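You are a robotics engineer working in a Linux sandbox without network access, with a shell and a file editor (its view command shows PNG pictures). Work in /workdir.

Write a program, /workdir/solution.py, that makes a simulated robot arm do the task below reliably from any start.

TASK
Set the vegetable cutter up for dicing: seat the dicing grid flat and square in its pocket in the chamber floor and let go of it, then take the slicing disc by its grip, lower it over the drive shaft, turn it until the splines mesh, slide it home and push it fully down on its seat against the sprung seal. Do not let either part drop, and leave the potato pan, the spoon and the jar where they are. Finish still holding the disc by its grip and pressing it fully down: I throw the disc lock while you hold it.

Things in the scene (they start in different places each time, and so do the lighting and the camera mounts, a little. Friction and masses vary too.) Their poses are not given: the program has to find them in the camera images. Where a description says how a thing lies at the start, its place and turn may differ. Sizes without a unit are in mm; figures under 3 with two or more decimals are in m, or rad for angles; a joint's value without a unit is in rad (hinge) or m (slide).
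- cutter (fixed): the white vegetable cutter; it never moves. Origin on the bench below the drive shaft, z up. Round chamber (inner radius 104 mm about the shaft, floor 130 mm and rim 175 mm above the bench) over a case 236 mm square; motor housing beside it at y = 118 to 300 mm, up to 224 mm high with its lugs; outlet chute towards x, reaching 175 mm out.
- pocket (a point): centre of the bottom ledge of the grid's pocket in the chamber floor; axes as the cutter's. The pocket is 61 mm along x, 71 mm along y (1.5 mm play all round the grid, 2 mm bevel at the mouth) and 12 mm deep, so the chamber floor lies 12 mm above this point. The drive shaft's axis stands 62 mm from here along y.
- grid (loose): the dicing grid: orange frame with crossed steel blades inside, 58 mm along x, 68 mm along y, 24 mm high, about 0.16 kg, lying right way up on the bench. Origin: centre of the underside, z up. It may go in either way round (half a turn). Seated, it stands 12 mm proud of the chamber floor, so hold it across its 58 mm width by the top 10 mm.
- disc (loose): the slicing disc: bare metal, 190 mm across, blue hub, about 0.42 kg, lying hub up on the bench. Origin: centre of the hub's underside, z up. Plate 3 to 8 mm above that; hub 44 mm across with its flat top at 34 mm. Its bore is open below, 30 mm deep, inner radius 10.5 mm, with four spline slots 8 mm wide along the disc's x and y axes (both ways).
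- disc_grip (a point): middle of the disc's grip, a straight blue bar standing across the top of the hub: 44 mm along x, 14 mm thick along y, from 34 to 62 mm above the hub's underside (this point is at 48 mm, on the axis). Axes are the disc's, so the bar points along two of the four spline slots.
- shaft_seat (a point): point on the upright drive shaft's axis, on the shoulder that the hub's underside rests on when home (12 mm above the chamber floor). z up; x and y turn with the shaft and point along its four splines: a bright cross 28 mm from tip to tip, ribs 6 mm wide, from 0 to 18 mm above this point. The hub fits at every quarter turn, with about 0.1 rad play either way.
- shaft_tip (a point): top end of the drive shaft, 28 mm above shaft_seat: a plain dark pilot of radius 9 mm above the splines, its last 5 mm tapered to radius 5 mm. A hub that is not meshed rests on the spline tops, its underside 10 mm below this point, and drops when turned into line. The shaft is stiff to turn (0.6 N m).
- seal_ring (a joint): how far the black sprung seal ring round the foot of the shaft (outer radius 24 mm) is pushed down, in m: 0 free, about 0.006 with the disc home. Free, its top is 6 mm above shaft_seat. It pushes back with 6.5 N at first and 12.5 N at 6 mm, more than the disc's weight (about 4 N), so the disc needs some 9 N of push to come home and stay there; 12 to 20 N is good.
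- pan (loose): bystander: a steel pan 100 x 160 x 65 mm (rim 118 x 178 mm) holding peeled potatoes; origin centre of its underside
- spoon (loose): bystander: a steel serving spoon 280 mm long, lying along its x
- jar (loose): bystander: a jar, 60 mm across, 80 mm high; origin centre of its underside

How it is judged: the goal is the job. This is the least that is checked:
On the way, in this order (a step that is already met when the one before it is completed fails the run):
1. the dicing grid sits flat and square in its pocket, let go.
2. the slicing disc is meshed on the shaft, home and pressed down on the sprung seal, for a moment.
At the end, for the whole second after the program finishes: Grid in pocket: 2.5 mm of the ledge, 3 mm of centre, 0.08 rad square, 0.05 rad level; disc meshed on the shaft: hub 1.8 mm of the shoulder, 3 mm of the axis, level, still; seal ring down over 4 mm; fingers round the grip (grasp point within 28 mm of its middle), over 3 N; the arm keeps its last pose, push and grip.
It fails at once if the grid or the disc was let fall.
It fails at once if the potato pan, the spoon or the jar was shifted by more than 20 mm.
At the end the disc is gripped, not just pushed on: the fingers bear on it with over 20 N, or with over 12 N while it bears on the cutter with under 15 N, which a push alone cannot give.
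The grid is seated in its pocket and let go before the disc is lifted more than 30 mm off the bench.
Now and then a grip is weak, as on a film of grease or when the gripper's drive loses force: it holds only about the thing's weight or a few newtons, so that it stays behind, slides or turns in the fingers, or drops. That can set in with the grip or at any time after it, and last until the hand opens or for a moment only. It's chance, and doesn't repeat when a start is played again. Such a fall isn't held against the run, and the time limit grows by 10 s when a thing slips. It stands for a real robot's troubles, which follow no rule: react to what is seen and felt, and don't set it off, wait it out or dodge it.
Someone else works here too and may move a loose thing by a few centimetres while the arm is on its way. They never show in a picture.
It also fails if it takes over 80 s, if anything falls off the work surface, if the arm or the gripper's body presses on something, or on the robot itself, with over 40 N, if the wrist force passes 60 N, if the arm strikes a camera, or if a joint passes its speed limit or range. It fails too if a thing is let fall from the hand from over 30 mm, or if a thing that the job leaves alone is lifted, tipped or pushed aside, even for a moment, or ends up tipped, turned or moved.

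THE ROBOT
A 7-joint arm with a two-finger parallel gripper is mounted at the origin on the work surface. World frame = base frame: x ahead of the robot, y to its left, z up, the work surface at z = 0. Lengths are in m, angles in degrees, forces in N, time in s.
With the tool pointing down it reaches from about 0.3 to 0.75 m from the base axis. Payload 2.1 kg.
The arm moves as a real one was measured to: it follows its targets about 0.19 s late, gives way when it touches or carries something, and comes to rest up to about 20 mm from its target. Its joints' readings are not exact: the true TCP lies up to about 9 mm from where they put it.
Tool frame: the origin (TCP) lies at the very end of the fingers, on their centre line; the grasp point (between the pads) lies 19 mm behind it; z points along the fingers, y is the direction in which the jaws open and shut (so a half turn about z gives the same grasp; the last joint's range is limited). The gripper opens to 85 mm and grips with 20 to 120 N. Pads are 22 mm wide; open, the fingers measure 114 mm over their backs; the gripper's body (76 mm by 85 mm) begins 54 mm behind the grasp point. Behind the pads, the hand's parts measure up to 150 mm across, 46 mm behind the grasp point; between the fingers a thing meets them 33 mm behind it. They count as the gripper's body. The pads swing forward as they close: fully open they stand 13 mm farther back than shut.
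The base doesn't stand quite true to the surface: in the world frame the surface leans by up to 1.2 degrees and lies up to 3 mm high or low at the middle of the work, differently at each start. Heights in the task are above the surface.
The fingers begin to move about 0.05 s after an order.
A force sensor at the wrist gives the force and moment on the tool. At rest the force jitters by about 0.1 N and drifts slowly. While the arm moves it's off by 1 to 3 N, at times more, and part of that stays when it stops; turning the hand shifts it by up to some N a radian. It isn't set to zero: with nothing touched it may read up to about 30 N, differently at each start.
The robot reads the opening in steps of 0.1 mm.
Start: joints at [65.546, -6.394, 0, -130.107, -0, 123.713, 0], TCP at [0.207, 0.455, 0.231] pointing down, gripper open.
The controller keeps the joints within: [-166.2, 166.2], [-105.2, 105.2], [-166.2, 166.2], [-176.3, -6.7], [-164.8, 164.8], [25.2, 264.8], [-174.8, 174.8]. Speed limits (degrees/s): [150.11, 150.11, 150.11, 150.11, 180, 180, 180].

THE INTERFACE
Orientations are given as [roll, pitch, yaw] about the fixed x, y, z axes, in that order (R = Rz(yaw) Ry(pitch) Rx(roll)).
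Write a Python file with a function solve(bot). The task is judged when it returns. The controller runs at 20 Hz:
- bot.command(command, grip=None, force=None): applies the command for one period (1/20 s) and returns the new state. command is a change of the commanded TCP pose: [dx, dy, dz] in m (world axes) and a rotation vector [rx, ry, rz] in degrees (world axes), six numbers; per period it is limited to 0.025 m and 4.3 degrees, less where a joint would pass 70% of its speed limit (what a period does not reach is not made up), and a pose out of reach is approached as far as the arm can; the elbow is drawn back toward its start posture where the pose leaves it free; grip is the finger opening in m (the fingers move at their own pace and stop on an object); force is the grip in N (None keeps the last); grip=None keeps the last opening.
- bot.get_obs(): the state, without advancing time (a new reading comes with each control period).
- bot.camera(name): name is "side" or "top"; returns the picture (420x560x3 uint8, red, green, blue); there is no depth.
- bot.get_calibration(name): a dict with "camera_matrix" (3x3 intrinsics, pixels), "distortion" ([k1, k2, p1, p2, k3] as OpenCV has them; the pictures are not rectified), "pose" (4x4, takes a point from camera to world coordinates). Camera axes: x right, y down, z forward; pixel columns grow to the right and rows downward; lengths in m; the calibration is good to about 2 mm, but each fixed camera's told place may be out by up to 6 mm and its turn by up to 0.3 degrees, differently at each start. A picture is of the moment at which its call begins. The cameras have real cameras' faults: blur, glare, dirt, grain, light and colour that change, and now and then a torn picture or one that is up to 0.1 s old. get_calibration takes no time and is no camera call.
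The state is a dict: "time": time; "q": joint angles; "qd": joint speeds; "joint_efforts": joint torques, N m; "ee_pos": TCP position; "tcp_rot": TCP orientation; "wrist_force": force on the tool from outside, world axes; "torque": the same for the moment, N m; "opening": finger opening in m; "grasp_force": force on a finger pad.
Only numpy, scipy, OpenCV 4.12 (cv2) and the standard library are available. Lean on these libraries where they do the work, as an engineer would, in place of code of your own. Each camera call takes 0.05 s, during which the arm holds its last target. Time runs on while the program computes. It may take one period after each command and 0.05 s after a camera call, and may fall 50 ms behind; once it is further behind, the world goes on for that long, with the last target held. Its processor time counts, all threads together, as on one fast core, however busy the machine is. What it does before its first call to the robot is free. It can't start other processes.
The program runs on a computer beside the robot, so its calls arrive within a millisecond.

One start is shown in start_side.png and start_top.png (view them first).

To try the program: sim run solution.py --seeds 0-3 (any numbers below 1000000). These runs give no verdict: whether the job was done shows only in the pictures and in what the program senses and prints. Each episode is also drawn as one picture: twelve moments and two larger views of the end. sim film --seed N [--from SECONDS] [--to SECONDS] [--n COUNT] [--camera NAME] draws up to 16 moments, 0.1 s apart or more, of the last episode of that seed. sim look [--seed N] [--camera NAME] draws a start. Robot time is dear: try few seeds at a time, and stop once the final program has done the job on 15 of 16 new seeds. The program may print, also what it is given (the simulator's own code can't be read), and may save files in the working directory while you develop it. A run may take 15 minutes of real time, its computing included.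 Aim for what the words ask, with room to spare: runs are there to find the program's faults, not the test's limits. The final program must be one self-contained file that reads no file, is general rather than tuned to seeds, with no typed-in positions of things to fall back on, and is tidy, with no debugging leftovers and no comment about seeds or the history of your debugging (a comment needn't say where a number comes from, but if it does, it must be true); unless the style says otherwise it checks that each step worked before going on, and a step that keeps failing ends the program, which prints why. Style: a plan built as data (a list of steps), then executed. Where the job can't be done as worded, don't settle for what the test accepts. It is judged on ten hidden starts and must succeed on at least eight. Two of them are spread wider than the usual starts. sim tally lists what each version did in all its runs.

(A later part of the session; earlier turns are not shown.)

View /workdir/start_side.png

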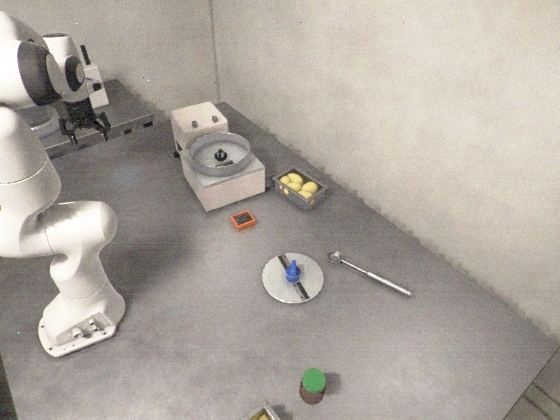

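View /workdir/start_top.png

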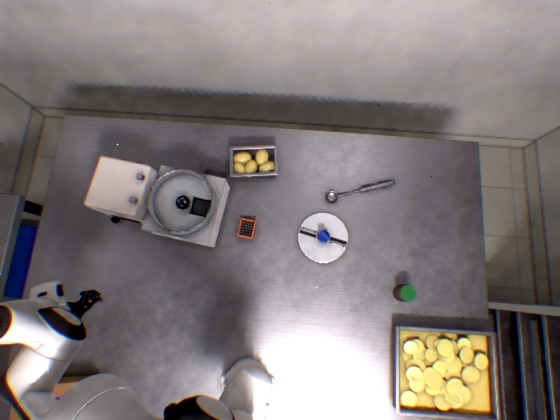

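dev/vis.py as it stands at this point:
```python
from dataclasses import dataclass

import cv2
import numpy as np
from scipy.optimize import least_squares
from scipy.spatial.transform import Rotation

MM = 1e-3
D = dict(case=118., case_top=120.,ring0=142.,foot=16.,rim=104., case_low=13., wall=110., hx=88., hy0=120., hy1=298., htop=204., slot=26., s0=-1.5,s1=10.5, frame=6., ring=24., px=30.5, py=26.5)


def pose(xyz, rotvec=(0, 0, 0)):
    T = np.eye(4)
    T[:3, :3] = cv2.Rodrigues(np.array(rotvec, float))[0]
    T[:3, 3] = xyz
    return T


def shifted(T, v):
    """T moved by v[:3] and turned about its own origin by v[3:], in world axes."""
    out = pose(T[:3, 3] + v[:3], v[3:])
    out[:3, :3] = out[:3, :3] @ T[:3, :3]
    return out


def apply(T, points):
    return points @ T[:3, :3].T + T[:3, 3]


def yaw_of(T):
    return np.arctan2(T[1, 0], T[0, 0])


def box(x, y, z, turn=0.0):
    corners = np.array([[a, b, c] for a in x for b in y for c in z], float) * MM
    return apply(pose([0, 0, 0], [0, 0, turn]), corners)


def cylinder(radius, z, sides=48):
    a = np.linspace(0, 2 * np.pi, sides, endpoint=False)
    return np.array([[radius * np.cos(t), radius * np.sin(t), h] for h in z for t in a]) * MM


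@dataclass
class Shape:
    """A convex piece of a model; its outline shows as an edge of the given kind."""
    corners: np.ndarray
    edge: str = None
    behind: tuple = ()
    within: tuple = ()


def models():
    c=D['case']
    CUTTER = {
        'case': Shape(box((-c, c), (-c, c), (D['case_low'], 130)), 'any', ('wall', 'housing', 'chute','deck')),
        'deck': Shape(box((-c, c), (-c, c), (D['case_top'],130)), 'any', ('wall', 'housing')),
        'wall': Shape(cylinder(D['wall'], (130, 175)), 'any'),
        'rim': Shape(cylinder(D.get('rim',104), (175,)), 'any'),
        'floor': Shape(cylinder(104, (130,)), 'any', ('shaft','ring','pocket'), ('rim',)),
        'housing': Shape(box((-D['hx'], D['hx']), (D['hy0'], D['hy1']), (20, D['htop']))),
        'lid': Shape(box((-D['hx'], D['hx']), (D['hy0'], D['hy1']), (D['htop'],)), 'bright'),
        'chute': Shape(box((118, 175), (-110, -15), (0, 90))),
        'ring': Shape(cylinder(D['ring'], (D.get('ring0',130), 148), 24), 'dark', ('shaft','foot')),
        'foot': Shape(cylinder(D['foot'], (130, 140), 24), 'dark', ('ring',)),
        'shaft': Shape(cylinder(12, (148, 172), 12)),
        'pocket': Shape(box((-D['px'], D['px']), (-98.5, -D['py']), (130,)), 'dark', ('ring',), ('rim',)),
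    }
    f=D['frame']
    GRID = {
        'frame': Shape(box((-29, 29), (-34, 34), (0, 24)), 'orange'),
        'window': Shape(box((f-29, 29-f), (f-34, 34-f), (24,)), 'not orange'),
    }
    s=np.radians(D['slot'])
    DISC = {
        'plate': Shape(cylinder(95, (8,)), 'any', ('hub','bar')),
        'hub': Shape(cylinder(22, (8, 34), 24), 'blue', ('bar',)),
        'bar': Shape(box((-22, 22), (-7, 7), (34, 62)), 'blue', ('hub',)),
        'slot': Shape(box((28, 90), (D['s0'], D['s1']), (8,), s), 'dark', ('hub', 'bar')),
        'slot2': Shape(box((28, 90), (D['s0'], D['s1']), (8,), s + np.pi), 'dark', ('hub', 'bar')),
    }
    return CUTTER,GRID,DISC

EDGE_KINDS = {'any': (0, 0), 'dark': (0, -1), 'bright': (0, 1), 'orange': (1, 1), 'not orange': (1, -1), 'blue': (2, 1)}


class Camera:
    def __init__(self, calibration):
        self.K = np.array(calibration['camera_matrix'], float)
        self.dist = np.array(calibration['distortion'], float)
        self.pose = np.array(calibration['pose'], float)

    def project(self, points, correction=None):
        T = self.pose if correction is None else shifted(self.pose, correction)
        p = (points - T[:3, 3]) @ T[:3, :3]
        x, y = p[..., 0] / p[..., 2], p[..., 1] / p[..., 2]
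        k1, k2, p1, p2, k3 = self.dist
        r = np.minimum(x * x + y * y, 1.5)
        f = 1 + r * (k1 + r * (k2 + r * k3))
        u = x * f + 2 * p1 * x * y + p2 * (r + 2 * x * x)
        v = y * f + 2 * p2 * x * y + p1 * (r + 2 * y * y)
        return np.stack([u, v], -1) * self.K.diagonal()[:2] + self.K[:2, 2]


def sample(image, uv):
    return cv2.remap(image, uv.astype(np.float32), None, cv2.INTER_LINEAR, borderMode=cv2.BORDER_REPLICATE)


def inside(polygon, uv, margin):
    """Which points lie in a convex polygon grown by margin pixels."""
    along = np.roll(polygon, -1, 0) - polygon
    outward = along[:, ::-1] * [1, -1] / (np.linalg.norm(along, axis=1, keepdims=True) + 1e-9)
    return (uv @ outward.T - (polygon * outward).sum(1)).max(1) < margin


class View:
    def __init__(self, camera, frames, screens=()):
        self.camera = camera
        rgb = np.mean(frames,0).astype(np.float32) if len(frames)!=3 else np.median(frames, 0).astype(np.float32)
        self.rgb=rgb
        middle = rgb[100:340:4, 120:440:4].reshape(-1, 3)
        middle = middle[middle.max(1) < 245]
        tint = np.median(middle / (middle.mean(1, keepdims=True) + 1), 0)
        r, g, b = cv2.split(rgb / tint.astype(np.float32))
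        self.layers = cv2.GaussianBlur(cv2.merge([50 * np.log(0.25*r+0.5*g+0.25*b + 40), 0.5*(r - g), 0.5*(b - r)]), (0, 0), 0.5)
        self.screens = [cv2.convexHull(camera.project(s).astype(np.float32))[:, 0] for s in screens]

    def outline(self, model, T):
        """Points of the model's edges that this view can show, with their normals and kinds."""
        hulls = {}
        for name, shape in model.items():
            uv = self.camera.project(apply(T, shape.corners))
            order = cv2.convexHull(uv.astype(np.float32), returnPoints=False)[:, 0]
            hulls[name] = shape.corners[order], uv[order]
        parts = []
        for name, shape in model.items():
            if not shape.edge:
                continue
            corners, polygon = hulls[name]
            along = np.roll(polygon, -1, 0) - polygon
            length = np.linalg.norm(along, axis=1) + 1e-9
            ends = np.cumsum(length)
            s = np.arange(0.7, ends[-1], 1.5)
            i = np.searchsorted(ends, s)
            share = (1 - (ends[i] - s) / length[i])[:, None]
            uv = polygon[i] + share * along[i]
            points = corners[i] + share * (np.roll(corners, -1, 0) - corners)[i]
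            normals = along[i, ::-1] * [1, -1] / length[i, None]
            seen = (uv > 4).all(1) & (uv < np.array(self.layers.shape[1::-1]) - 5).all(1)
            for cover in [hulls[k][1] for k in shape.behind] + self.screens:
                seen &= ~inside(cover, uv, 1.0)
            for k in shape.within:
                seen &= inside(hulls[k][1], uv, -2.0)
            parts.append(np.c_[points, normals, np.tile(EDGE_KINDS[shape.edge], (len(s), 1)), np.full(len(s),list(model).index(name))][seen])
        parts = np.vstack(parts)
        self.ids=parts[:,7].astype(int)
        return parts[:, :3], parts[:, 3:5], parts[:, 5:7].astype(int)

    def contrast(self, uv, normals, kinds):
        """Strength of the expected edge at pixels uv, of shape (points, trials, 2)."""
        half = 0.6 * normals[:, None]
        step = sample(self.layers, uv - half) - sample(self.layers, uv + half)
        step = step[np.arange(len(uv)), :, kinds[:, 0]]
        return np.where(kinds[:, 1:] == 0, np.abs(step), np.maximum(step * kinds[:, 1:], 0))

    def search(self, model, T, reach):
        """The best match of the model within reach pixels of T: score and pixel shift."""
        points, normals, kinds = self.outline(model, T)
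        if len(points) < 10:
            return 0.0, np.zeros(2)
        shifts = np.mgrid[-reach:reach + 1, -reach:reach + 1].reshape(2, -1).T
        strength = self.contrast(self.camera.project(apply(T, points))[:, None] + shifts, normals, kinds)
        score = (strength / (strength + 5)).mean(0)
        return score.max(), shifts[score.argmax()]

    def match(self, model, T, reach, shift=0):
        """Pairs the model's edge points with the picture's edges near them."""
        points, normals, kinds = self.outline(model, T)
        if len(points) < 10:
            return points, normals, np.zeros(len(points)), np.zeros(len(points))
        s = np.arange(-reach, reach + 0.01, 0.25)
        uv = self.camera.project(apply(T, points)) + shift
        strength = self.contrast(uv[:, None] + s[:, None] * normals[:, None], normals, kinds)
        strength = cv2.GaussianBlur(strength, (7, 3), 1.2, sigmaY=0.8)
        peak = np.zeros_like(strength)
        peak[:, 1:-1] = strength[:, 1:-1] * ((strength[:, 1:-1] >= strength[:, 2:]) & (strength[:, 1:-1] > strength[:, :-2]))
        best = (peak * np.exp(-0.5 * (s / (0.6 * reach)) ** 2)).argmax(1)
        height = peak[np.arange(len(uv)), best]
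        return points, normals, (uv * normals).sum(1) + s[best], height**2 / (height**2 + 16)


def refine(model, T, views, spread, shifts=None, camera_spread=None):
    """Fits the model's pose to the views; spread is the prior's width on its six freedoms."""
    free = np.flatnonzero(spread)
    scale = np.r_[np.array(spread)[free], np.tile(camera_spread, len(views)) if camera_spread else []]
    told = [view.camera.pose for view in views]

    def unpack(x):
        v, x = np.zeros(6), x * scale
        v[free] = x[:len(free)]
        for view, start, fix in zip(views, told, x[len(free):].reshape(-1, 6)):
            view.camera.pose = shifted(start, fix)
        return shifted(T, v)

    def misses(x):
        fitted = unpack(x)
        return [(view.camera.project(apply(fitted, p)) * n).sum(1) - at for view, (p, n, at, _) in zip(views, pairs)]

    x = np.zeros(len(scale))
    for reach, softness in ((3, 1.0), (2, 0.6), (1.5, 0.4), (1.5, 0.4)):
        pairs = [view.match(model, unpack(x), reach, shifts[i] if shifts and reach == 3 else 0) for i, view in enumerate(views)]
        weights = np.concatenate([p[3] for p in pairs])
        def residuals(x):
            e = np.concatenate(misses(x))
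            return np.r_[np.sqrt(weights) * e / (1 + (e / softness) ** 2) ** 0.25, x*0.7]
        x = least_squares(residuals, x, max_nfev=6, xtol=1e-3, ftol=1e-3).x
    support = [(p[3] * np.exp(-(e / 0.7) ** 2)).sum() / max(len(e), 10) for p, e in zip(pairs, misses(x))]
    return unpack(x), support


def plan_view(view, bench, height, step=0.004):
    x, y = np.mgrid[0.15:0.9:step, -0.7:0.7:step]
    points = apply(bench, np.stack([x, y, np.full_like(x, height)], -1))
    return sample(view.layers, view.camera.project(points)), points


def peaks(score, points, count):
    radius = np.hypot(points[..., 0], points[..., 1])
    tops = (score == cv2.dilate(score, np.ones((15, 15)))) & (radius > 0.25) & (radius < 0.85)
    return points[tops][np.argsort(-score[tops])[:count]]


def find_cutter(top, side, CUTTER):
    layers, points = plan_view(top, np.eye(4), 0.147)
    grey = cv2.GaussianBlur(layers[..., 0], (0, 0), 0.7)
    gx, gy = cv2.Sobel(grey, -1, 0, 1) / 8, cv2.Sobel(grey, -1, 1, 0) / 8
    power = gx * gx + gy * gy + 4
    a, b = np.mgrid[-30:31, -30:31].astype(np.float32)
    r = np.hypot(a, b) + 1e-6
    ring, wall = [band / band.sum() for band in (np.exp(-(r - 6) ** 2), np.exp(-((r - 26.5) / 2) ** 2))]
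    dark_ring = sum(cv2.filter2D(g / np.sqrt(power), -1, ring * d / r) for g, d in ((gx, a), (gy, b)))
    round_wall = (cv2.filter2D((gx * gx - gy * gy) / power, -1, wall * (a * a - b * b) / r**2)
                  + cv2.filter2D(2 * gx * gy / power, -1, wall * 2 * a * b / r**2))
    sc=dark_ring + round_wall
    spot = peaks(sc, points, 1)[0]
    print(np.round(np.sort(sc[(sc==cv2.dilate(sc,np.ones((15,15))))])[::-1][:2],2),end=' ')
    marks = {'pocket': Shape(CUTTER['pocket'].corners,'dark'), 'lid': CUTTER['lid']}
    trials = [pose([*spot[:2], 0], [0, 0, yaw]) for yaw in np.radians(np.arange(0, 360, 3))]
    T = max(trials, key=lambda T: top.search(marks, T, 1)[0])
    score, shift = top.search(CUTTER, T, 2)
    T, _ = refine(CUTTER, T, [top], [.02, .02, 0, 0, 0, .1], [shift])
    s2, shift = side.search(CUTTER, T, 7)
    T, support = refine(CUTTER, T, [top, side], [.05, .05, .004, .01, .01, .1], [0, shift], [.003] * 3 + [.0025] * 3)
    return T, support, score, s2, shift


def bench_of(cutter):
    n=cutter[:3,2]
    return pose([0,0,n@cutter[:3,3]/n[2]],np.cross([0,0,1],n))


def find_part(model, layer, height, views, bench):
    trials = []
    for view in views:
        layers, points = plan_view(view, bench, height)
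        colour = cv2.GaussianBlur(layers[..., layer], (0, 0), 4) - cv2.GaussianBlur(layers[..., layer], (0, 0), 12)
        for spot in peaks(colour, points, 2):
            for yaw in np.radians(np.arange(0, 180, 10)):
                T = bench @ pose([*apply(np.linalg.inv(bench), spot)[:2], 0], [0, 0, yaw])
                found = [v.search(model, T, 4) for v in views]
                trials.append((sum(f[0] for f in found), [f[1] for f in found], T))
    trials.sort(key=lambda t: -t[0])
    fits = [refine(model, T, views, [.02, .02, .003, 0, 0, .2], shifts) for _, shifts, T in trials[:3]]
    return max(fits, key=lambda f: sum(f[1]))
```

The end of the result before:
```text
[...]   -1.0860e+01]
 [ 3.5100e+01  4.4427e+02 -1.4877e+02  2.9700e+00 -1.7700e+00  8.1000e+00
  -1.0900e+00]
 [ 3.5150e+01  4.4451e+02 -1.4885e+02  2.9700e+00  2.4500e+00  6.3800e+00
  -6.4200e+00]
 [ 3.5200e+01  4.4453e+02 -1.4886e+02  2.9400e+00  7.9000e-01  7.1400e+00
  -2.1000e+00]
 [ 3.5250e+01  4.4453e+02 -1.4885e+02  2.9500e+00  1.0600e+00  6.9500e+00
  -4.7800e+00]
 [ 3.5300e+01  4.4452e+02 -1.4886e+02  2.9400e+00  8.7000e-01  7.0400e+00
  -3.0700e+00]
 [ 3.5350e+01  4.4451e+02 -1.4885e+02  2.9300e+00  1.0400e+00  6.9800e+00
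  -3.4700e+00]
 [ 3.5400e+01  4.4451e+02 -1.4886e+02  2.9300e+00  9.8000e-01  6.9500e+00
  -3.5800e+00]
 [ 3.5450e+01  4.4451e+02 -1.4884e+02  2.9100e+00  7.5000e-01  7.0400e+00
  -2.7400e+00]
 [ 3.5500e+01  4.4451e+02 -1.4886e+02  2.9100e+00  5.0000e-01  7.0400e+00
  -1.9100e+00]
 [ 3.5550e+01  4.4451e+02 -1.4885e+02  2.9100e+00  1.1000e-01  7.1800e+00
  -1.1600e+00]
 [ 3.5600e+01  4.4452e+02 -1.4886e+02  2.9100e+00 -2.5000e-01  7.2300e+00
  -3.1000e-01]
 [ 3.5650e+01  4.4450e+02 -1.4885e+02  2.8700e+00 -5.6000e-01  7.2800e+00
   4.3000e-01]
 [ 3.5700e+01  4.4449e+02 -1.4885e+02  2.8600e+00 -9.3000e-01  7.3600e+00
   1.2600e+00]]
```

```bash
cd /workdir; cat > solution.py <<'E'
"""Sets the vegetable cutter up for dicing: grid into its pocket, then disc onto the shaft.

Things are found by fitting their outlines to the camera pictures. Heights are found by touch.
The work is done in the bench frame: the world frame, leaned and raised to lie on the bench.
Units are m, rad and N, except in the outline models, which are written in mm.
"""
from collections import Counter, deque
from dataclasses import dataclass, field
from typing import Callable

import cv2
import numpy as np
from scipy.ndimage import uniform_filter1d
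from scipy.optimize import least_squares
from scipy.spatial.transform import Rotation

MM = 1e-3
PERIOD = 0.05
UP = np.array([0.0, 0.0, 1.0])

# The cutter, in its own frame.
RIM, FLOOR, LEDGE = 0.175, 0.130, 0.118
SEAT, SPLINE_TOP, SHAFT_TIP = 0.142, 0.160, 0.170
POCKET_Y, RIM_Y = -0.062, -0.104

# The parts and how they are held.
GRID_WIDTH, GRID_HEIGHT, GRID_BITE = 0.058, 0.024, 0.009
BAR_WIDTH, HUB_TOP, BAR_TOP = 0.014, 0.034, 0.062
OPEN, GRIP_FORCE = 0.085, 80.0
HOME_PUSH = 20.0  # on the cutter: the disc's weight and some 16 N from the arm
TRAVEL_HEIGHT = 0.27


class Setback(Exception):
    """A step did not work. The plan goes back to `resume`, or else to the step's own fallback."""

    def __init__(self, reason, resume=None):
        super().__init__(reason)
        self.resume = resume


# ---------------------------------------------------------------- geometry

def pose(xyz, rotvec=(0, 0, 0)):
    T = np.eye(4)
    T[:3, :3] = cv2.Rodrigues(np.array(rotvec, float))[0]
    T[:3, 3] = xyz
    return T


def shifted(T, v):
    """T moved by v[:3] and turned about its own origin by v[3:], both along the outer axes."""
    out = pose(T[:3, 3] + v[:3], v[3:])
    out[:3, :3] = out[:3, :3] @ T[:3, :3]
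    return out


def apply(T, points):
    return np.asarray(points) @ T[:3, :3].T + T[:3, 3]


def yaw_of(T):
    return np.arctan2(T[1, 0], T[0, 0])


def tilt_of(T):
    return np.arccos(np.clip(T[2, 2], -1, 1))


def wrap(angle, period=2 * np.pi):
    return (angle + period / 2) % period - period / 2


def limited(v, length):
    return v * min(1.0, length / (np.linalg.norm(v) + 1e-12))


def tool_pose(place):
    """The downward-pointing tool at place = (x, y, z, yaw)."""
    return pose(place[:3], UP * place[3]) @ np.diag([1.0, -1, -1, 1])


def pad_setback(opening):
    """How far the finger ends stand behind the TCP at this opening."""
    return 0.0572 * (0.9956 - np.sqrt(1 - (opening / 0.1144 - 0.094) ** 2))


# ---------------------------------------------------------------- outline models

def box(x, y, z, turn=0.0):
    return apply(pose([0, 0, 0], UP * turn), [[a, b, c] for a in x for b in y for c in z]) * MM


def cylinder(radius, z, sides=48):
    angles = np.linspace(0, 2 * np.pi, sides, endpoint=False)
    return np.array([[radius * np.cos(a), radius * np.sin(a), h] for h in z for a in angles]) * MM


@dataclass
class Shape:
    """A convex piece of a thing, seen only outside the pieces `behind` and inside those `within`."""
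    corners: np.ndarray
    edge: str = None
    behind: tuple = ()
    within: tuple = ()


GREY, ORANGE, BLUE = range(3)
# Edge kind -> picture layer, and whether the inside is higher (1), lower (-1) or either (0).
EDGE_KINDS = {'any': (GREY, 0), 'dark': (GREY, -1), 'bright': (GREY, 1),
              'orange': (ORANGE, 1), 'not orange': (ORANGE, -1), 'blue': (BLUE, 1)}

CUTTER = {
    'case': Shape(box((-118, 118), (-118, 118), (13, 130)), 'any', ('wall', 'housing', 'chute', 'deck')),
    'deck': Shape(box((-118, 118), (-118, 118), (120, 130)), 'any', ('wall', 'housing')),
    'wall': Shape(cylinder(110, (130, 175)), 'any'),
    'rim': Shape(cylinder(104, (175,)), 'any'),
    'floor': Shape(cylinder(104, (130,)), 'any', ('shaft', 'ring', 'pocket'), ('rim',)),
    'housing': Shape(box((-88, 88), (120, 298), (20, 204))),
    'housing top': Shape(box((-88, 88), (120, 298), (204,)), 'bright'),
    'chute': Shape(box((118, 175), (-110, -15), (0, 90))),
    'ring': Shape(cylinder(24, (142, 148), 24), 'dark', ('shaft', 'foot')),
    'foot': Shape(cylinder(16, (130, 140), 24), 'dark', ('ring',)),
    'shaft': Shape(cylinder(12, (148, 172), 12)),
    'pocket': Shape(box((-30.5, 30.5), (-97.5, -26.5), (130,)), 'dark', ('ring',), ('rim',)),
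}
GRID = {
    'frame': Shape(box((-29, 29), (-34, 34), (0, 24)), 'orange'),
    'window': Shape(box((-23, 23), (-28, 28), (23,)), 'not orange'),
}
DISC = {
    'plate': Shape(cylinder(95, (8,)), 'any', ('hub', 'bar')),
    'hub': Shape(cylinder(22, (8, 34), 24), 'blue', ('bar',)),
    'bar': Shape(box((-22, 22), (-7, 7), (34, 62)), 'blue', ('hub',)),
    'slot': Shape(box((27, 90), (-1.5, 10.5), (8,), 0.5), 'dark', ('hub', 'bar')),
    'other slot': Shape(box((27, 90), (-1.5, 10.5), (8,), 0.5 + np.pi), 'dark', ('hub', 'bar')),
}


def hand_pieces(opening):
    """Generous convex covers of the fingers and the hand, in the tool frame."""
    half, tip = opening / 2 / MM, -pad_setback(opening) / MM
    fingers = [box((-16, 16), (side * (half - 2), side * (half + 16)), (tip + 2, -60)) for side in (-1, 1)]
    return fingers + [box((-22, 22), (-half - 36, half + 36), (-55, -110)), cylinder(48, (-80, -300), 12)]


# ---------------------------------------------------------------- vision

class Camera:
    def __init__(self, calibration):
        self.matrix = np.array(calibration['camera_matrix'], float)
        self.distortion = np.array(calibration['distortion'], float)
        self.pose = np.array(calibration['pose'], float)

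    def project(self, points):
        """As cv2.projectPoints, without its costly Jacobian."""
        p = (points - self.pose[:3, 3]) @ self.pose[:3, :3]
        x, y = p[..., 0] / p[..., 2], p[..., 1] / p[..., 2]
        k1, k2, p1, p2, k3 = self.distortion
        r = np.minimum(x * x + y * y, 1.5)
        radial = 1 + r * (k1 + r * (k2 + r * k3))
        u = x * radial + 2 * p1 * x * y + p2 * (r + 2 * x * x)
        v = y * radial + 2 * p2 * x * y + p1 * (r + 2 * y * y)
        return np.stack([u, v], -1) * self.matrix.diagonal()[:2] + self.matrix[:2, 2]


def sample(image, uv):
    return cv2.remap(image, uv.astype(np.float32), None, cv2.INTER_LINEAR, borderMode=cv2.BORDER_REPLICATE)


def inside(polygon, uv, margin):
    """Which pixels lie in the convex polygon grown by margin."""
    along = np.roll(polygon, -1, 0) - polygon
    outward = along[:, ::-1] * [1, -1] / (np.linalg.norm(along, axis=1, keepdims=True) + 1e-9)
    return (uv @ outward.T - (polygon * outward).sum(1)).max(1) < margin


class View:
    """What one camera sees: three frames merged, less what the convex `screens` hide."""

    def __init__(self, camera, frames, screens=()):
        self.camera = camera
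        a, b, c = frames
        rgb = np.maximum(np.minimum(a, b), np.minimum(np.maximum(a, b), c)).astype(np.float32)  # median
        middle = rgb[100:340:4, 120:440:4].reshape(-1, 3)
        middle = middle[middle.max(1) <= np.percentile(middle.max(1), 50)] + 1
        tint = np.median(middle / middle.mean(1, keepdims=True), 0)
        red, green, blue = cv2.split(rgb / tint.astype(np.float32))
        grey = 50 * np.log(0.25 * red + 0.5 * green + 0.25 * blue + 40)
        self.layers = cv2.GaussianBlur(cv2.merge([grey, 0.8 * (red - green), 0.6 * (blue - red)]), (0, 0), 0.5)
        self.screens = [cv2.convexHull(camera.project(s).astype(np.float32))[:, 0] for s in screens]

    def plan(self, height):
        """The picture laid on the level plane at this height in 4 mm cells, and the cells' places."""
        x, y = np.mgrid[0.1:0.92:0.004, -0.75:0.75:0.004]
        points = np.stack([x, y, np.full_like(x, height)], -1)
        return sample(self.layers, self.camera.project(points)), points

    def outline(self, model, T):
        """The visible points of the model's edges, their normals in the picture and their kinds."""
        hulls = {}
        for name, shape in model.items():
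            uv = self.camera.project(apply(T, shape.corners))
            order = cv2.convexHull(uv.astype(np.float32), returnPoints=False)[:, 0]
            hulls[name] = shape.corners[order], uv[order]
        rows = []
        for name, shape in model.items():
            if not shape.edge:
                continue
            corners, polygon = hulls[name]
            along = np.roll(polygon, -1, 0) - polygon
            length = np.linalg.norm(along, axis=1) + 1e-9
            ends = np.cumsum(length)
            s = np.arange(0.7, ends[-1], 1.5)
            i = np.searchsorted(ends, s)
            share = (1 - (ends[i] - s) / length[i])[:, None]
            uv = polygon[i] + share * along[i]
            points = corners[i] + share * (np.roll(corners, -1, 0) - corners)[i]
            normals = along[i, ::-1] * [1, -1] / length[i, None]
            seen = (uv > 4).all(1) & (uv < np.array(self.layers.shape[1::-1]) - 5).all(1)
            for cover in [hulls[k][1] for k in shape.behind] + self.screens:
                seen &= ~inside(cover, uv, 1.0)
            for k in shape.within:
                seen &= inside(hulls[k][1], uv, -2.0)
            rows.append(np.c_[points, normals, np.tile(EDGE_KINDS[shape.edge], (len(s), 1))][seen])
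        rows = np.vstack(rows)
        return rows[:, :3], rows[:, 3:5], rows[:, 5:].astype(int)

    def contrast(self, uv, normals, kinds):
        """Strength of each point's kind of edge at the pixels uv, of shape (points, trials, 2)."""
        half = 0.6 * normals[:, None]
        step = sample(self.layers, uv - half) - sample(self.layers, uv + half)
        step = step[np.arange(len(uv)), :, kinds[:, 0]]
        return np.where(kinds[:, 1:] == 0, np.abs(step), np.maximum(step * kinds[:, 1:], 0))

    def search(self, model, T, reach):
        """Score and pixel shift of the model's best match within reach pixels of T."""
        points, normals, kinds = self.outline(model, T)
        if len(points) == 0:
            return 0.0, np.zeros(2)
        shifts = np.mgrid[-reach:reach + 1, -reach:reach + 1].reshape(2, -1).T
        strength = self.contrast(self.camera.project(apply(T, points))[:, None] + shifts, normals, kinds)
        score = (strength / (strength + 5)).sum(0) / max(len(points), 30)
        return score.max(), shifts[score.argmax()]

    def match(self, model, T, reach, shift):
        """Pairs edge points with picture edges: points, normals, places along the normals, weights."""
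        points, normals, kinds = self.outline(model, T)
        if len(points) == 0:
            return points, normals, np.zeros(0), np.zeros(0)
        s = np.arange(-reach, reach + 0.01, 0.25)
        uv = self.camera.project(apply(T, points)) + shift
        strength = self.contrast(uv[:, None] + s[:, None] * normals[:, None], normals, kinds)
        strength = cv2.GaussianBlur(strength, (7, 3), 1.2, sigmaY=0.8)
        crests = strength * (strength == cv2.dilate(strength, np.ones((1, 3))))
        crests[:, [0, -1]] = 0
        best = (crests * np.exp(-0.5 * (s / (0.6 * reach)) ** 2)).argmax(1)
        height = crests[np.arange(len(uv)), best]
        return points, normals, (uv * normals).sum(1) + s[best], height**2 / (height**2 + 16)


def refine(model, T, views, spread, shifts=None, camera_spread=None):
    """Fits the model's pose; returns it and, for each view, the share of the outline that is borne out.

    spread says how far each of the pose's six freedoms may be off (0 holds it). With camera_spread
    the cameras' poses are corrected too.
    """
    free = np.flatnonzero(spread)
    scale = np.r_[np.array(spread)[free], np.tile(camera_spread or [], len(views))]
    told = [view.camera.pose for view in views]

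    def unpack(x):
        change, x = np.zeros(6), x * scale
        change[free] = x[:len(free)]
        for view, start, correction in zip(views, told, x[len(free):].reshape(-1, 6)):
            view.camera.pose = shifted(start, correction)
        return shifted(T, change)

    def misses(x):
        fitted = unpack(x)
        return [(view.camera.project(apply(fitted, points)) * normals).sum(1) - places
                for view, (points, normals, places, _) in zip(views, pairs)]

    def residuals(x):
        miss = np.concatenate(misses(x))
        return np.r_[weights * miss / (1 + (miss / softness) ** 2) ** 0.25, 0.7 * x]

    x = np.zeros(len(scale))
    for reach, softness in ((3, 1.0), (2, 0.6), (1.5, 0.4), (1.5, 0.4)):
        pairs = [view.match(model, unpack(x), reach, shifts[i] if shifts else 0) for i, view in enumerate(views)]
        weights = np.sqrt(np.concatenate([pair[3] for pair in pairs]))
        x = least_squares(residuals, x, max_nfev=6, xtol=1e-3, ftol=1e-3).x
        shifts = None
    support = [(pair[3] * np.exp(-(miss / 0.7) ** 2)).sum() / max(len(miss), 30)
               for pair, miss in zip(pairs, misses(x))]
    return unpack(x), np.array(support)


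def peaks(score, points, count):
    """The places of the highest local maxima within the arm's reach."""
    radius = np.hypot(points[..., 0], points[..., 1])
    tops = (score == cv2.dilate(score, np.ones((15, 15)))) & (radius > 0.25) & (radius < 0.85)
    return points[tops][np.argsort(-score[tops])[:count]]


def fit_cutter(top, side):
    """Finds the dark seal ring amid the round wall, fits the cutter, and makes the cameras agree on it."""
    layers, points = top.plan(SEAT + 0.005)
    grey = cv2.GaussianBlur(layers[..., GREY], (0, 0), 0.7)
    gx, gy = cv2.Sobel(grey, -1, 0, 1) / 8, cv2.Sobel(grey, -1, 1, 0) / 8
    power = gx * gx + gy * gy + 4
    a, b = np.mgrid[-30:31, -30:31].astype(np.float32)
    r = np.hypot(a, b) + 1e-6
    ring, wall = [band / band.sum() for band in (np.exp(-(r - 6) ** 2), np.exp(-((r - 26.5) / 2) ** 2))]
    dark_ring = sum(cv2.filter2D(g / np.sqrt(power), -1, ring * d / r) for g, d in ((gx, a), (gy, b)))
    round_wall = (cv2.filter2D((gx * gx - gy * gy) / power, -1, wall * (a * a - b * b) / r**2)
                  + cv2.filter2D(2 * gx * gy / power, -1, wall * 2 * a * b / r**2))
    shaft = peaks(dark_ring + round_wall, points, 1)[0]
    marks = {'pocket': Shape(CUTTER['pocket'].corners, 'dark'), 'housing top': CUTTER['housing top']}
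    trials = [pose([*shaft[:2], 0], UP * yaw) for yaw in np.radians(np.arange(0, 360, 3))]
    T = max(trials, key=lambda trial: top.search(marks, trial, 1)[0])
    T, _ = refine(CUTTER, T, [top], [0.02, 0.02, 0, 0, 0, 0.1], [top.search(CUTTER, T, 2)[1]])
    return refine(CUTTER, T, [top, side], [0.05, 0.05, 0.003, 0.01, 0.01, 0.1],
                  [0, side.search(CUTTER, T, 7)[1]], [0.003] * 3 + [0.0025] * 3)


@dataclass
class Part:
    name: str
    model: dict
    layer: int  # the picture layer in which its colour stands out
    colour_height: float  # height of that colour above its underside
    width: float  # between the pads
    hand_turn: float  # the hand's yaw less the part's
    top: float
    pose: np.ndarray = None


def fit_part(part, views, level, near=None):
    """Finds a part lying at this level: anywhere, or within a few centimetres of the pose `near`."""
    colour = 0
    for view in views:
        layers, points = view.plan(level + part.colour_height)
        colour += cv2.GaussianBlur(layers[..., part.layer], (0, 0), 4)
    colour -= cv2.blur(colour, (41, 41))
    if near is None:
        spots = peaks(colour, points, 2)
    else:
        close = np.linalg.norm(points[..., :2] - near[:2, 3], axis=-1) < 0.09
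        spots = [points[close][colour[close].argmax()], near[:3, 3]]
    trials = []
    for spot in spots:
        for yaw in np.radians(np.arange(0, 180, 10)):
            T = pose([*spot[:2], level], UP * yaw)
            scores, shifts = zip(*[view.search(part.model, T, 4) for view in views])
            trials.append((sum(scores), shifts, T))
    trials.sort(key=lambda trial: -trial[0])
    spread = [0.02, 0.02, 0.003 if len(views) > 1 else 0, 0, 0, 0.2]
    return max((refine(part.model, T, views, spread, shifts) for _, shifts, T in trials[:3]),
               key=lambda fit: fit[1].sum())


# ---------------------------------------------------------------- the arm

class Arm:
    """Moves the downward-pointing tool between places (x, y, z, yaw) in the bench frame.

    The arm is soft and its joints stick, so what is sent is the goal plus a trim. In free air the
    trim integrates the position error; in contact it integrates the force error.
    """
    GAIN = 0.17
    STIFFNESS, TURN_STIFFNESS = 800.0, 25.0

    def __init__(self, bot):
        self.bot = bot
        self.bench = np.eye(4)
        self.goal = np.zeros(4)
        self.zero = np.zeros(6)
        self.wrenches = deque(maxlen=4)
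        self.heights = deque(maxlen=6)
        self.trim, self.free_trim = np.zeros(6), np.zeros(6)
        self.held = None
        self.read(bot.get_obs())
        self.sent = self.tool
        self.relax()

    def read(self, obs):
        turn = Rotation.from_euler('xyz', obs['tcp_rot'], degrees=True)
        self.tool = np.linalg.inv(self.bench) @ pose(obs['ee_pos'], turn.as_rotvec())
        self.place = np.r_[self.tool[:3, 3], self.goal[3] + wrap(yaw_of(self.tool) - self.goal[3])]
        self.wrenches.append(np.r_[obs['wrist_force'], obs['torque']])
        self.force, self.torque = np.split(self.wrenches[-1] - self.zero, 2)
        self.heights.append(self.place[2])
        self.opening, self.grasp_force = obs['opening'], obs['grasp_force']

    def set_bench(self, bench):
        self.bench = bench
        self.read(self.bot.get_obs())
        self.relax()

    def tare(self):
        self.zero = np.mean(self.wrenches, 0)
        self.force, self.torque = np.zeros(3), np.zeros(3)

    def relax(self):
        """Stops pushing: aims at where the tool is."""
        self.goal, self.expected = self.place.copy(), self.place.copy()
        self.recent_goals = deque([self.goal] * 4, maxlen=4)
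        self.trim = self.free_trim.copy()

    def error(self):
        """How far the tool is from where the lagging arm should be by now."""
        turn = tool_pose(self.expected)[:3, :3] @ self.tool[:3, :3].T
        return np.r_[self.expected[:3] - self.place[:3], Rotation.from_matrix(turn).as_rotvec()]

    def send(self, goal, grip=None, force=None):
        self.goal = np.array(goal, float)
        target = self.bench @ shifted(tool_pose(self.goal), self.trim)
        move = limited(target[:3, 3] - self.sent[:3, 3], 0.024)
        turn = limited(Rotation.from_matrix(target[:3, :3] @ self.sent[:3, :3].T).as_rotvec(), np.radians(4.2))
        self.sent = shifted(self.sent, np.r_[move, turn])
        self.read(self.bot.command([*move, *np.degrees(turn)], grip=grip, force=force))
        self.recent_goals.append(self.goal)
        self.expected += 0.5 * (self.recent_goals[0] - self.expected)
        if self.held and self.opening < self.held.width - 0.005:
            part, self.held = self.held, None
            raise Setback(f'the {part.name} slipped out of the fingers', f'find the {part.name}')

    def follow(self, goal, **gripper):
        """One period of motion in free air."""
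        most = np.array([0.003] * 3 + [0.015] * 3)
        self.trim = np.clip(self.trim + self.GAIN * np.clip(self.error(), -most, most), -8 * most, 8 * most)
        self.free_trim = self.trim.copy()
        self.send(goal, **gripper)

    def push(self, force, goal=None, speed=0.025, hold=1.0, untwist=False):
        """One period of pushing down; gives way sideways, the more so the lower `hold` is."""
        error = self.error()
        sideways = self.force[:2] - limited(self.force[:2], 1.0)
        self.trim[:2] += self.GAIN * limited(hold * error[:2] + sideways / self.STIFFNESS, 0.008)
        self.trim[2] += np.clip(self.GAIN * (self.force[2] - force) / self.STIFFNESS, -speed * PERIOD, 0.003)
        if self.force[2] < 2:
            self.trim[3:] = np.clip(self.trim[3:] + self.GAIN * error[3:], -0.06, 0.06)
        if untwist:
            self.trim[5] += self.GAIN * self.torque[2] / self.TURN_STIFFNESS
        self.send(self.goal if goal is None else goal)

    def resting(self, force):
        """Whether the tool has stopped sinking while pushing with about this force."""
        return self.force[2] > 0.7 * force and np.ptp(self.heights) < 0.0003

    def touch(self, force, lowest, **manner):
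        """Lowers the tool until it rests on something; returns its height."""
        for _ in range(160):
            self.push(force, **manner)
            if self.resting(force):
                return self.place[2]
            if self.place[2] < lowest:
                break
        raise Setback('felt nothing to rest on')

    def wait(self, seconds):
        for _ in range(round(seconds / PERIOD)):
            self.follow(self.goal)

    def settle(self, tolerance, seconds=1.5):
        for _ in range(round(seconds / PERIOD)):
            self.follow(self.goal)
            if np.linalg.norm(self.goal[:3] - self.place[:3]) < tolerance and np.ptp(self.heights) < tolerance:
                break

    def move(self, *places, speed=0.33, guard=20.0, **gripper):
        """Passes through the places, swinging about the base; stops if the hand meets something."""
        knots = np.array([self.goal, *places], float)
        knots[:, :2] = np.c_[np.hypot(knots[:, 0], knots[:, 1]), np.arctan2(knots[:, 1], knots[:, 0])]
        legs = np.diff(knots, axis=0)
        lengths = np.linalg.norm([legs[:, 0], legs[:, 1] * np.maximum(knots[1:, 0], 0.4), legs[:, 2]], axis=0)
        turns = np.maximum(np.abs(legs[:, 3]), np.abs(legs[:, 3] - legs[:, 1]))
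        times = np.r_[0, np.cumsum(np.maximum(lengths / speed, turns / 1.3) + 1e-6)]
        clock = np.arange(-3, times[-1] / PERIOD + 4) * PERIOD
        path = np.array([np.interp(clock, times, column) for column in knots.T]).T
        for radius, bearing, z, yaw in uniform_filter1d(path, 7, axis=0, mode='nearest'):
            self.follow([radius * np.cos(bearing), radius * np.sin(bearing), z, yaw], **gripper)
            if np.linalg.norm(self.force) > guard:
                self.relax()
                raise Setback('met something on the way')

    def travel(self, place, height, **gripper):
        """Goes up to at least this height, across, and down to the place."""
        height = max(height, place[2])
        self.move([*self.goal[:2], max(height, self.goal[2]), self.goal[3]],
                  [*place[:2], height, place[3]], place, **gripper)

    def fingers(self, opening, force=None):
        """Opens or shuts the fingers and waits for them to stop."""
        widths = deque(maxlen=4)
        for _ in range(30):
            self.send(self.goal, grip=opening, force=force)
            widths.append(self.opening)
            if len(widths) == 4 and np.ptp(widths) < 0.0003:
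                break

    def yaw_for(self, xy, yaw):
        """Of the hand's two ways round for this yaw, the nearer that leaves the last joint room."""
        options = self.goal[3] + wrap(yaw - self.goal[3], np.pi) + np.pi * np.array([0, -1, 1])
        options = options[np.abs(options - np.arctan2(xy[1], xy[0])) < np.radians(135)]
        return options[np.abs(options - self.goal[3]).argmin()]


# ---------------------------------------------------------------- the job

class Job:
    """The steps of the plan, and what they learn for one another."""

    def __init__(self, bot):
        self.bot = bot
        self.arm = Arm(bot)
        self.cameras = {name: Camera(bot.get_calibration(name)) for name in ('top', 'side')}
        self.grid = Part('grid', GRID, ORANGE, 0.018, GRID_WIDTH, np.pi / 2, GRID_HEIGHT)
        self.disc = Part('disc', DISC, BLUE, 0.040, BAR_WIDTH, 0.0, BAR_TOP)
        self.cutter = None
        self.arm_error = np.zeros(3)  # the TCP's reading less its place as the cameras have it
        self.offset = None  # the TCP's reading less the held part's origin
        self.grip_height = None  # the TCP's height above the held part's underside

    def look(self, *names):
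        hand = shifted(self.arm.tool, np.r_[-self.arm_error, 0, 0, 0])
        screens = [apply(hand, piece) for piece in hand_pieces(self.arm.opening)]
        return [View(self.cameras[name], [self.bot.camera(name) for _ in range(3)], screens) for name in names]

    def on_cutter(self, y, z):
        return apply(self.cutter, [0, y, z])

    def carrying(self, point, yaw=None):
        """The tool's place that puts the held part's origin at this point."""
        return np.r_[point + self.offset, self.arm.goal[3] if yaw is None else yaw]

    def held_height(self):
        return self.arm.place[2] - self.offset[2]

    def clear_height(self, place):
        """A height at which the empty hand can cross from where it is to this place."""
        path = np.linspace(self.arm.goal[:3], place[:3], 30)
        x, y, _ = apply(np.linalg.inv(self.cutter), path).T
        return TRAVEL_HEIGHT if np.any((np.abs(x) < 0.3) & (y > -0.2)) else 0.13

    def find_cutter(self):
        cutter, support = fit_cutter(*self.look('top', 'side'))
        print('cutter', cutter[:3, 3], support)
        if support.min() < 0.18:
            self.cameras = {name: Camera(self.bot.get_calibration(name)) for name in self.cameras}
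            raise Setback('no cutter to be seen')
        normal = cutter[:3, 2]
        bench = pose(UP * (normal @ cutter[:3, 3]) / normal[2], np.cross(UP, normal))
        self.cutter = np.linalg.inv(bench) @ cutter
        for camera in self.cameras.values():
            camera.pose = np.linalg.inv(bench) @ camera.pose
        self.arm.set_bench(bench)
        self.arm.tare()
        for part in (self.grid, self.disc):
            part.pose = None
        self.views = self.look('top', 'side')
        for part in (self.grid, self.disc):
            part.pose, support = fit_part(part, self.views, 0.0)
            print(part.name, part.pose[:3, 3], support)

    def find(self, part):
        if part.pose is not None and not getattr(part, 'seen', False):
            part.seen = True
            return
        arm = self.arm
        arm.relax()
        arm.fingers(OPEN)
        arm.travel([0.25, 0.38, 0.30, 1.0], 0.30)
        arm.settle(0.004)
        part.pose, support = fit_part(part, self.look('top', 'side'), 0.0)
        print(part.name, part.pose[:3, 3], support)
        if support.max() < 0.3:
            raise Setback(f'no {part.name} to be seen on the bench')

    def over(self, part, height):
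        """The tool's place at this height above the part, turned to grip it."""
        xyz = part.pose[:3, 3] + self.arm_error * [0.5, 0.5, 0] + UP * height
        return np.r_[xyz, self.arm.yaw_for(xyz, yaw_of(part.pose) + part.hand_turn)]

    def hover(self, part):
        """Goes above the part and looks again, since it may have been moved meanwhile."""
        arm = self.arm
        arm.relax()
        for _ in range(3):
            place = self.over(part, part.top + 0.06)
            arm.travel(place, self.clear_height(place), grip=OPEN)
            arm.settle(0.004)
            seen, support = fit_part(part, self.look('side'), part.pose[2, 3], part.pose)
            moved = np.linalg.norm(seen[:2, 3] - part.pose[:2, 3])
            turned = abs(wrap(yaw_of(seen) - yaw_of(part.pose), np.pi))
            print('relook', moved, turned, support)
            if support[0] < 0.2:
                raise Setback(f'lost sight of the {part.name}')
            if moved < 0.006 and turned < 0.1:
                return
            part.pose = seen
        raise Setback(f'the {part.name} keeps moving')

    def close_on(self, part):
        arm = self.arm
        arm.fingers(0.0, GRIP_FORCE)
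        print('closed', arm.opening, arm.grasp_force)
        if abs(arm.opening - part.width) > 0.003 or arm.grasp_force < 0.4 * GRIP_FORCE:
            reason = f'poor grip on the {part.name}: {arm.opening / MM:.0f} mm, {arm.grasp_force:.0f} N'
            arm.fingers(OPEN)
            raise Setback(reason)
        arm.held = part

    def grip_grid(self):
        """Feels for the bench with the fingers astride the grid, rises, and grips its top."""
        arm, grid = self.arm, self.grid
        arm.tare()
        astride = self.over(grid, 0.028)
        arm.move(astride, speed=0.12, guard=8)
        bench = arm.touch(5, astride[2] - 0.065, speed=0.035) + pad_setback(OPEN)
        print('bench', bench, grid.pose[2, 3])
        arm.relax()
        if bench > grid.pose[2, 3] + 0.6 * GRID_HEIGHT:
            raise Setback('a finger landed on the grid')
        height = bench + GRID_HEIGHT - GRID_BITE - pad_setback(GRID_WIDTH)
        arm.move([*astride[:2], height, astride[3]], speed=0.08, grip=0.075)
        arm.settle(0.0008)
        self.close_on(grid)
        self.grip_height = arm.place[2] - bench
        self.offset = UP * self.grip_height
        print('grip height', self.grip_height)

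    def carry_grid(self):
        arm = self.arm
        point = self.on_cutter(RIM_Y, RIM + 0.025)
        place = self.carrying(point, arm.yaw_for(point, yaw_of(self.cutter) + self.grid.hand_turn))
        arm.travel(place, place[2] + 0.01)
        arm.settle(0.003)

    def gauge_grid(self):
        """Rests the grid on the rim, where its height is known, and sees where it is from the side."""
        arm = self.arm
        arm.tare()
        height = arm.touch(4, arm.place[2] - 0.05)
        guess = pose([*arm.place[:2], RIM], UP * (arm.place[3] - self.grid.hand_turn))
        self.arm_error = UP * (height - RIM - self.grip_height)
        side, = self.look('side')
        seen, support = refine(GRID, guess, [side], [0.02, 0.02, 0, 0, 0, 0], [side.search(GRID, guess, 6)[1]])
        self.arm_error[:2] = arm.place[:2] - seen[:2, 3]
        side, = self.look('side')
        seen, support = refine(GRID, seen, [side], [0.02, 0.02, 0, 0, 0, 0])
        self.offset = arm.place[:3] - seen[:3, 3]
        print('gauge', self.offset, self.arm_error, support)
        arm.relax()
        if support[0] < 0.25:
            raise Setback('cannot make out the grid in the fingers')

    def feel_for_hole(self, force, below, radius):
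        """Slides the held part in a widening spiral until it sinks below this height."""
        centre = self.arm.goal.copy()
        for i in range(120):
            if self.held_height() < below:
                return
            angle, r = 0.2 * i, radius * min(1, 0.25 + i / 100)
            self.arm.push(force, centre + [r * np.cos(angle), r * np.sin(angle), 0, 0])
        raise Setback('felt no way in')

    def seat_grid(self):
        arm = self.arm
        yaw = arm.yaw_for(arm.place, yaw_of(self.cutter) + self.grid.hand_turn)
        arm.move(arm.goal + [0, 0, 0.014, 0], self.carrying(self.on_cutter(POCKET_Y + 0.005, RIM + 0.014), yaw),
                 speed=0.1)
        arm.settle(0.002)
        arm.tare()
        arm.move(self.carrying(self.on_cutter(POCKET_Y + 0.004, RIM - 0.008)),
                 self.carrying(self.on_cutter(POCKET_Y, SEAT + 0.006)), speed=0.04, guard=8)
        aim = arm.goal.copy()
        arm.touch(7, arm.place[2] - 0.045)
        print('first rest', self.held_height(), arm.place - aim)
        if self.held_height() > FLOOR + 0.006:
            raise Setback('the grid caught above the chamber floor')
        self.feel_for_hole(7, FLOOR - 0.006, 0.008)
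        arm.touch(12, arm.place[2] - 0.02, hold=0.0, untwist=True)
        print('seated', self.held_height(), apply(np.linalg.inv(self.cutter), arm.place[:3] - self.offset))
        if abs(self.held_height() - LEDGE) > 0.004:
            raise Setback('the grid is not down on its ledge')

    def release_grid(self):
        arm = self.arm
        arm.relax()
        arm.wait(0.2)
        arm.held = None
        arm.fingers(GRID_WIDTH + 0.012)
        arm.move([*arm.goal[:2], TRAVEL_HEIGHT, arm.goal[3]], speed=0.2)
        self.look('side')

    def grip_disc(self):
        """Feels for the hub's top with the fingers loosely round the bar, then grips it."""
        arm, disc = self.arm, self.disc
        arm.tare()
        around = self.over(disc, BAR_TOP - 0.012)
        arm.move(around, speed=0.12, guard=8, grip=0.06)
        arm.settle(0.003)
        arm.fingers(BAR_WIDTH + 0.008, 20)
        hub = arm.touch(5, around[2] - 0.035)
        print('hub', hub, disc.pose[2, 3])
        arm.relax()
        if hub > disc.pose[2, 3] + HUB_TOP + 0.016:
            raise Setback('a finger landed on the bar')
        arm.wait(0.15)
        self.close_on(disc)
        self.grip_height = HUB_TOP + arm.place[2] - hub
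        self.offset = self.arm_error + UP * self.grip_height
        print('grip height', self.grip_height)

    def carry_disc(self):
        arm = self.arm
        point = self.on_cutter(0, RIM + 0.022)
        place = self.carrying(point, arm.yaw_for(point, yaw_of(self.cutter)))
        arm.move(arm.goal + [0, 0, 0.03, 0], speed=0.12)
        arm.travel(place, place[2] + 0.02)
        arm.settle(0.002)

    def gauge_disc(self):
        """Sees from the side where the disc hangs."""
        arm = self.arm
        guess = pose(arm.place[:3] - self.offset, UP * arm.place[3])
        side, = self.look('side')
        seen, support = refine(DISC, guess, [side], [0.02, 0.02, 0, 0.02, 0.02, 0.03],
                               [side.search(DISC, guess, 6)[1]])
        self.offset = arm.place[:3] - seen[:3, 3]
        print('gauge', self.offset, seen[:2, 2], support)
        if support[0] < 0.2:
            raise Setback('cannot make out the disc in the fingers')

    def lower_disc(self):
        arm = self.arm
        arm.tare()
        arm.move(self.carrying(self.on_cutter(0, RIM + 0.018)), self.carrying(self.on_cutter(0, RIM + 0.004)),
                 speed=0.04, guard=8)
        aim = arm.goal.copy()
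        arm.touch(7, arm.place[2] - 0.05)
        print('first rest', self.held_height(), arm.place - aim)
        self.feel_for_hole(7, SPLINE_TOP + 0.003, 0.010)
        arm.touch(7, arm.place[2] - 0.04, hold=0.0)
        print('on splines', self.held_height(), apply(np.linalg.inv(self.cutter), arm.place[:3] - self.offset))

    def mesh_disc(self):
        """Turns the disc on the spline tops until it drops."""
        arm = self.arm
        start = self.held_height()
        if start < SPLINE_TOP - 0.008:
            return
        sense = np.sign(np.arctan2(arm.place[1], arm.place[0]) - arm.place[3]) or 1.0
        yaw = arm.place[3]
        for _ in range(100):
            arm.push(9, arm.goal + [0, 0, 0, sense * 0.022], hold=0.0)
            if self.held_height() < start - 0.002:
                arm.goal[3] = arm.place[3]
                print('dropped after', np.degrees(arm.place[3] - yaw))
                return
        raise Setback('the splines did not mesh')

    def press_disc(self):
        arm = self.arm
        arm.touch(HOME_PUSH, arm.place[2] - 0.03, hold=0.0, untwist=True)
        for _ in range(10):
            arm.push(HOME_PUSH, hold=0.0, untwist=True)
        print('home', self.held_height(), apply(np.linalg.inv(self.cutter), arm.place[:3] - self.offset), arm.force, arm.grasp_force)
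        if abs(self.held_height() - SEAT) > 0.004:
            raise Setback('the disc is not home')


@dataclass
class Step:
    name: str
    action: Callable
    fallback: str = None
    arguments: tuple = field(default=())


def make_plan(job):
    return [
        Step('find the cutter', job.find_cutter),
        Step('find the grid', job.find, None, (job.grid,)),
        Step('hover over the grid', job.hover, 'find the grid', (job.grid,)),
        Step('grip the grid', job.grip_grid, 'hover over the grid'),
        Step('carry the grid', job.carry_grid),
        Step('gauge the grid', job.gauge_grid, 'carry the grid'),
        Step('seat the grid', job.seat_grid, 'carry the grid'),
        Step('release the grid', job.release_grid),
        Step('find the disc', job.find, None, (job.disc,)),
        Step('hover over the disc', job.hover, 'find the disc', (job.disc,)),
        Step('grip the disc', job.grip_disc, 'hover over the disc'),
        Step('carry the disc', job.carry_disc),
        Step('gauge the disc', job.gauge_disc),
        Step('lower the disc', job.lower_disc, 'carry the disc'),
        Step('mesh the disc', job.mesh_disc),
        Step('press the disc home', job.press_disc, 'mesh the disc'),
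    ]


def solve(bot):
    cv2.setNumThreads(1)
    plan = make_plan(Job(bot))
    names = [step.name for step in plan]
    failures = Counter()
    index = 0
    while index < len(plan):
        step = plan[index]
        print(f'{bot.get_obs()["time"]:5.1f} s  {step.name}')
        try:
            step.action(*step.arguments)
            index += 1
        except Setback as setback:
            failures[step.name] += 1
            if failures[step.name] >= 3:
                print(f'Giving up, could not {step.name}: {setback}')
                return
            print(f'         setback: {setback}')
            index = names.index(setback.resume or step.fallback or step.name)
    print('Done: holding the disc down for the lock.')
E
cat > dev/tail.py <<'E'


_solve = solve
def solve(bot):
    import pickle, builtins
    np.set_printoptions(precision=4, suppress=True)
    LOG = {'obs': [], 'img': [], 'cal': {n: bot.get_calibration(n) for n in ('top', 'side')}}
    jobs = []
    init = Job.__init__
    def patched(self, b):
        init(self, b); jobs.append(self)
    Job.__init__ = patched
    class P:
        def __getattr__(self, k): return getattr(bot, k)
        def command(self, c, **k):
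            o = bot.command(c, **k); a = jobs[0].arm
            LOG['obs'].append(dict(o, goal=a.goal.copy(), trim=a.trim.copy(), zero=a.zero, expected=a.expected.copy(), place=a.place.copy(), err=a.error()))
            return o
        def camera(self, n):
            im = bot.camera(n); j = jobs[0]
            LOG['img'].append(dict(n=n, im=im, t=bot.get_obs()['time'], tool=j.arm.tool.copy(), opening=j.arm.opening, cam=j.cameras[n].pose.copy(), err=j.arm_error.copy(),
                 cutter=j.cutter, grid=j.grid.pose, disc=j.disc.pose))
            return im
    try:
        _solve(P())
    finally:
        tag = '%.5f' % LOG['cal']['top']['pose'][0][3]
        LOG['bench'] = jobs[0].arm.bench
        pickle.dump(LOG, open(f'/workdir/data/run_{tag}.pkl', 'wb')); print('TAG', tag)
E
cat > dev/go.sh <<'E'
#!/bin/bash
cd /workdir; cat solution.py dev/tail.py > dev/logged.py
sim run dev/logged.py --seeds $1 > /tmp/out_$1.txt 2>&1
awk '/^seed [0-9]+: /{s=$2;sub(":","",s)} /TAG/{system("mv /workdir/data/run_"$2".pkl /workdir/data/run"s".pkl")}' /tmp/out_$1.txt
cat /tmp/out_$1.txt
E
chmod +x dev/go.sh; time dev/go.sh 0
```

```text
seed 0: ran (43.73 s, 0.93 s of it while the program computed)
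  peaks (forces smoothed over 0.04 s; joint_speed as a share of its limit): {'wrist_N': 15.57, 'joint_speed': 0.32}
  printed:
      0.0 s  find the cutter
    cutter [ 0.6014  0.1715 -0.0005] [0.4602 0.4618]
    grid [ 0.5086 -0.4205  0.0062] [0.4194 0.5921]
    disc [ 0.569  -0.1278 -0.0008] [0.7436 0.7617]
      1.2 s  find the grid
      1.2 s  hover over the grid
    relook 0.0006052663975711233 0.0005143289476770008 [0.6006]
      7.1 s  grip the grid
    bench 0.007880051615769027 0.006219582407308369
    closed 0.055216 84.78836347523611
    grip height 0.01323611312372173
     12.8 s  carry the grid
     16.7 s  gauge the grid
    gauge [-0.0013 -0.0072  0.02  ] [-0.0003 -0.0075  0.0068] [0.6451]
     18.8 s  seat the grid
    first rest 0.1182670769169692 [ 0.0006  0.0002 -0.0297 -0.0003]
    seated 0.11812901106377899 [ 0.0005 -0.0617  0.1181]
     24.5 s  release the grid
     26.3 s  find the disc
     26.3 s  hover over the disc
    relook 0.0004169809928500109 0.004444153462027645 [0.7744]
     29.0 s  grip the disc
    hub 0.04105659280549742 -0.0008008755991896175
    closed 0.012644 80.95512986183167
    grip height 0.034822914586733006
     32.4 s  carry the disc
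     36.5 s  gauge the disc
    gauge [ 0.0031 -0.0104  0.0416] [ 0.0052 -0.0202] [0.5747]
     36.7 s  lower the disc
    first rest 0.16047018334819824 [ 0.0005  0.     -0.0185  0.0008]
    on splines 0.16042853789307893 [0.0006 0.0002 0.1604]
     38.9 s  mesh the disc
    dropped after 29.341564192531347
     40.3 s  press the disc home
    home 0.14245003188472893 [-0.0015  0.0012  0.1425] [-1.4432 -0.0317 19.9028] 83.52836996135011
    Done: holding the disc down for the lock.
    TAG 0.32822
seed 0 drawn, picture: /workdir/pics/film_18_0.png
1 run

real	2m42.193s
user	0m0.100s
sys	0m0.072s
```

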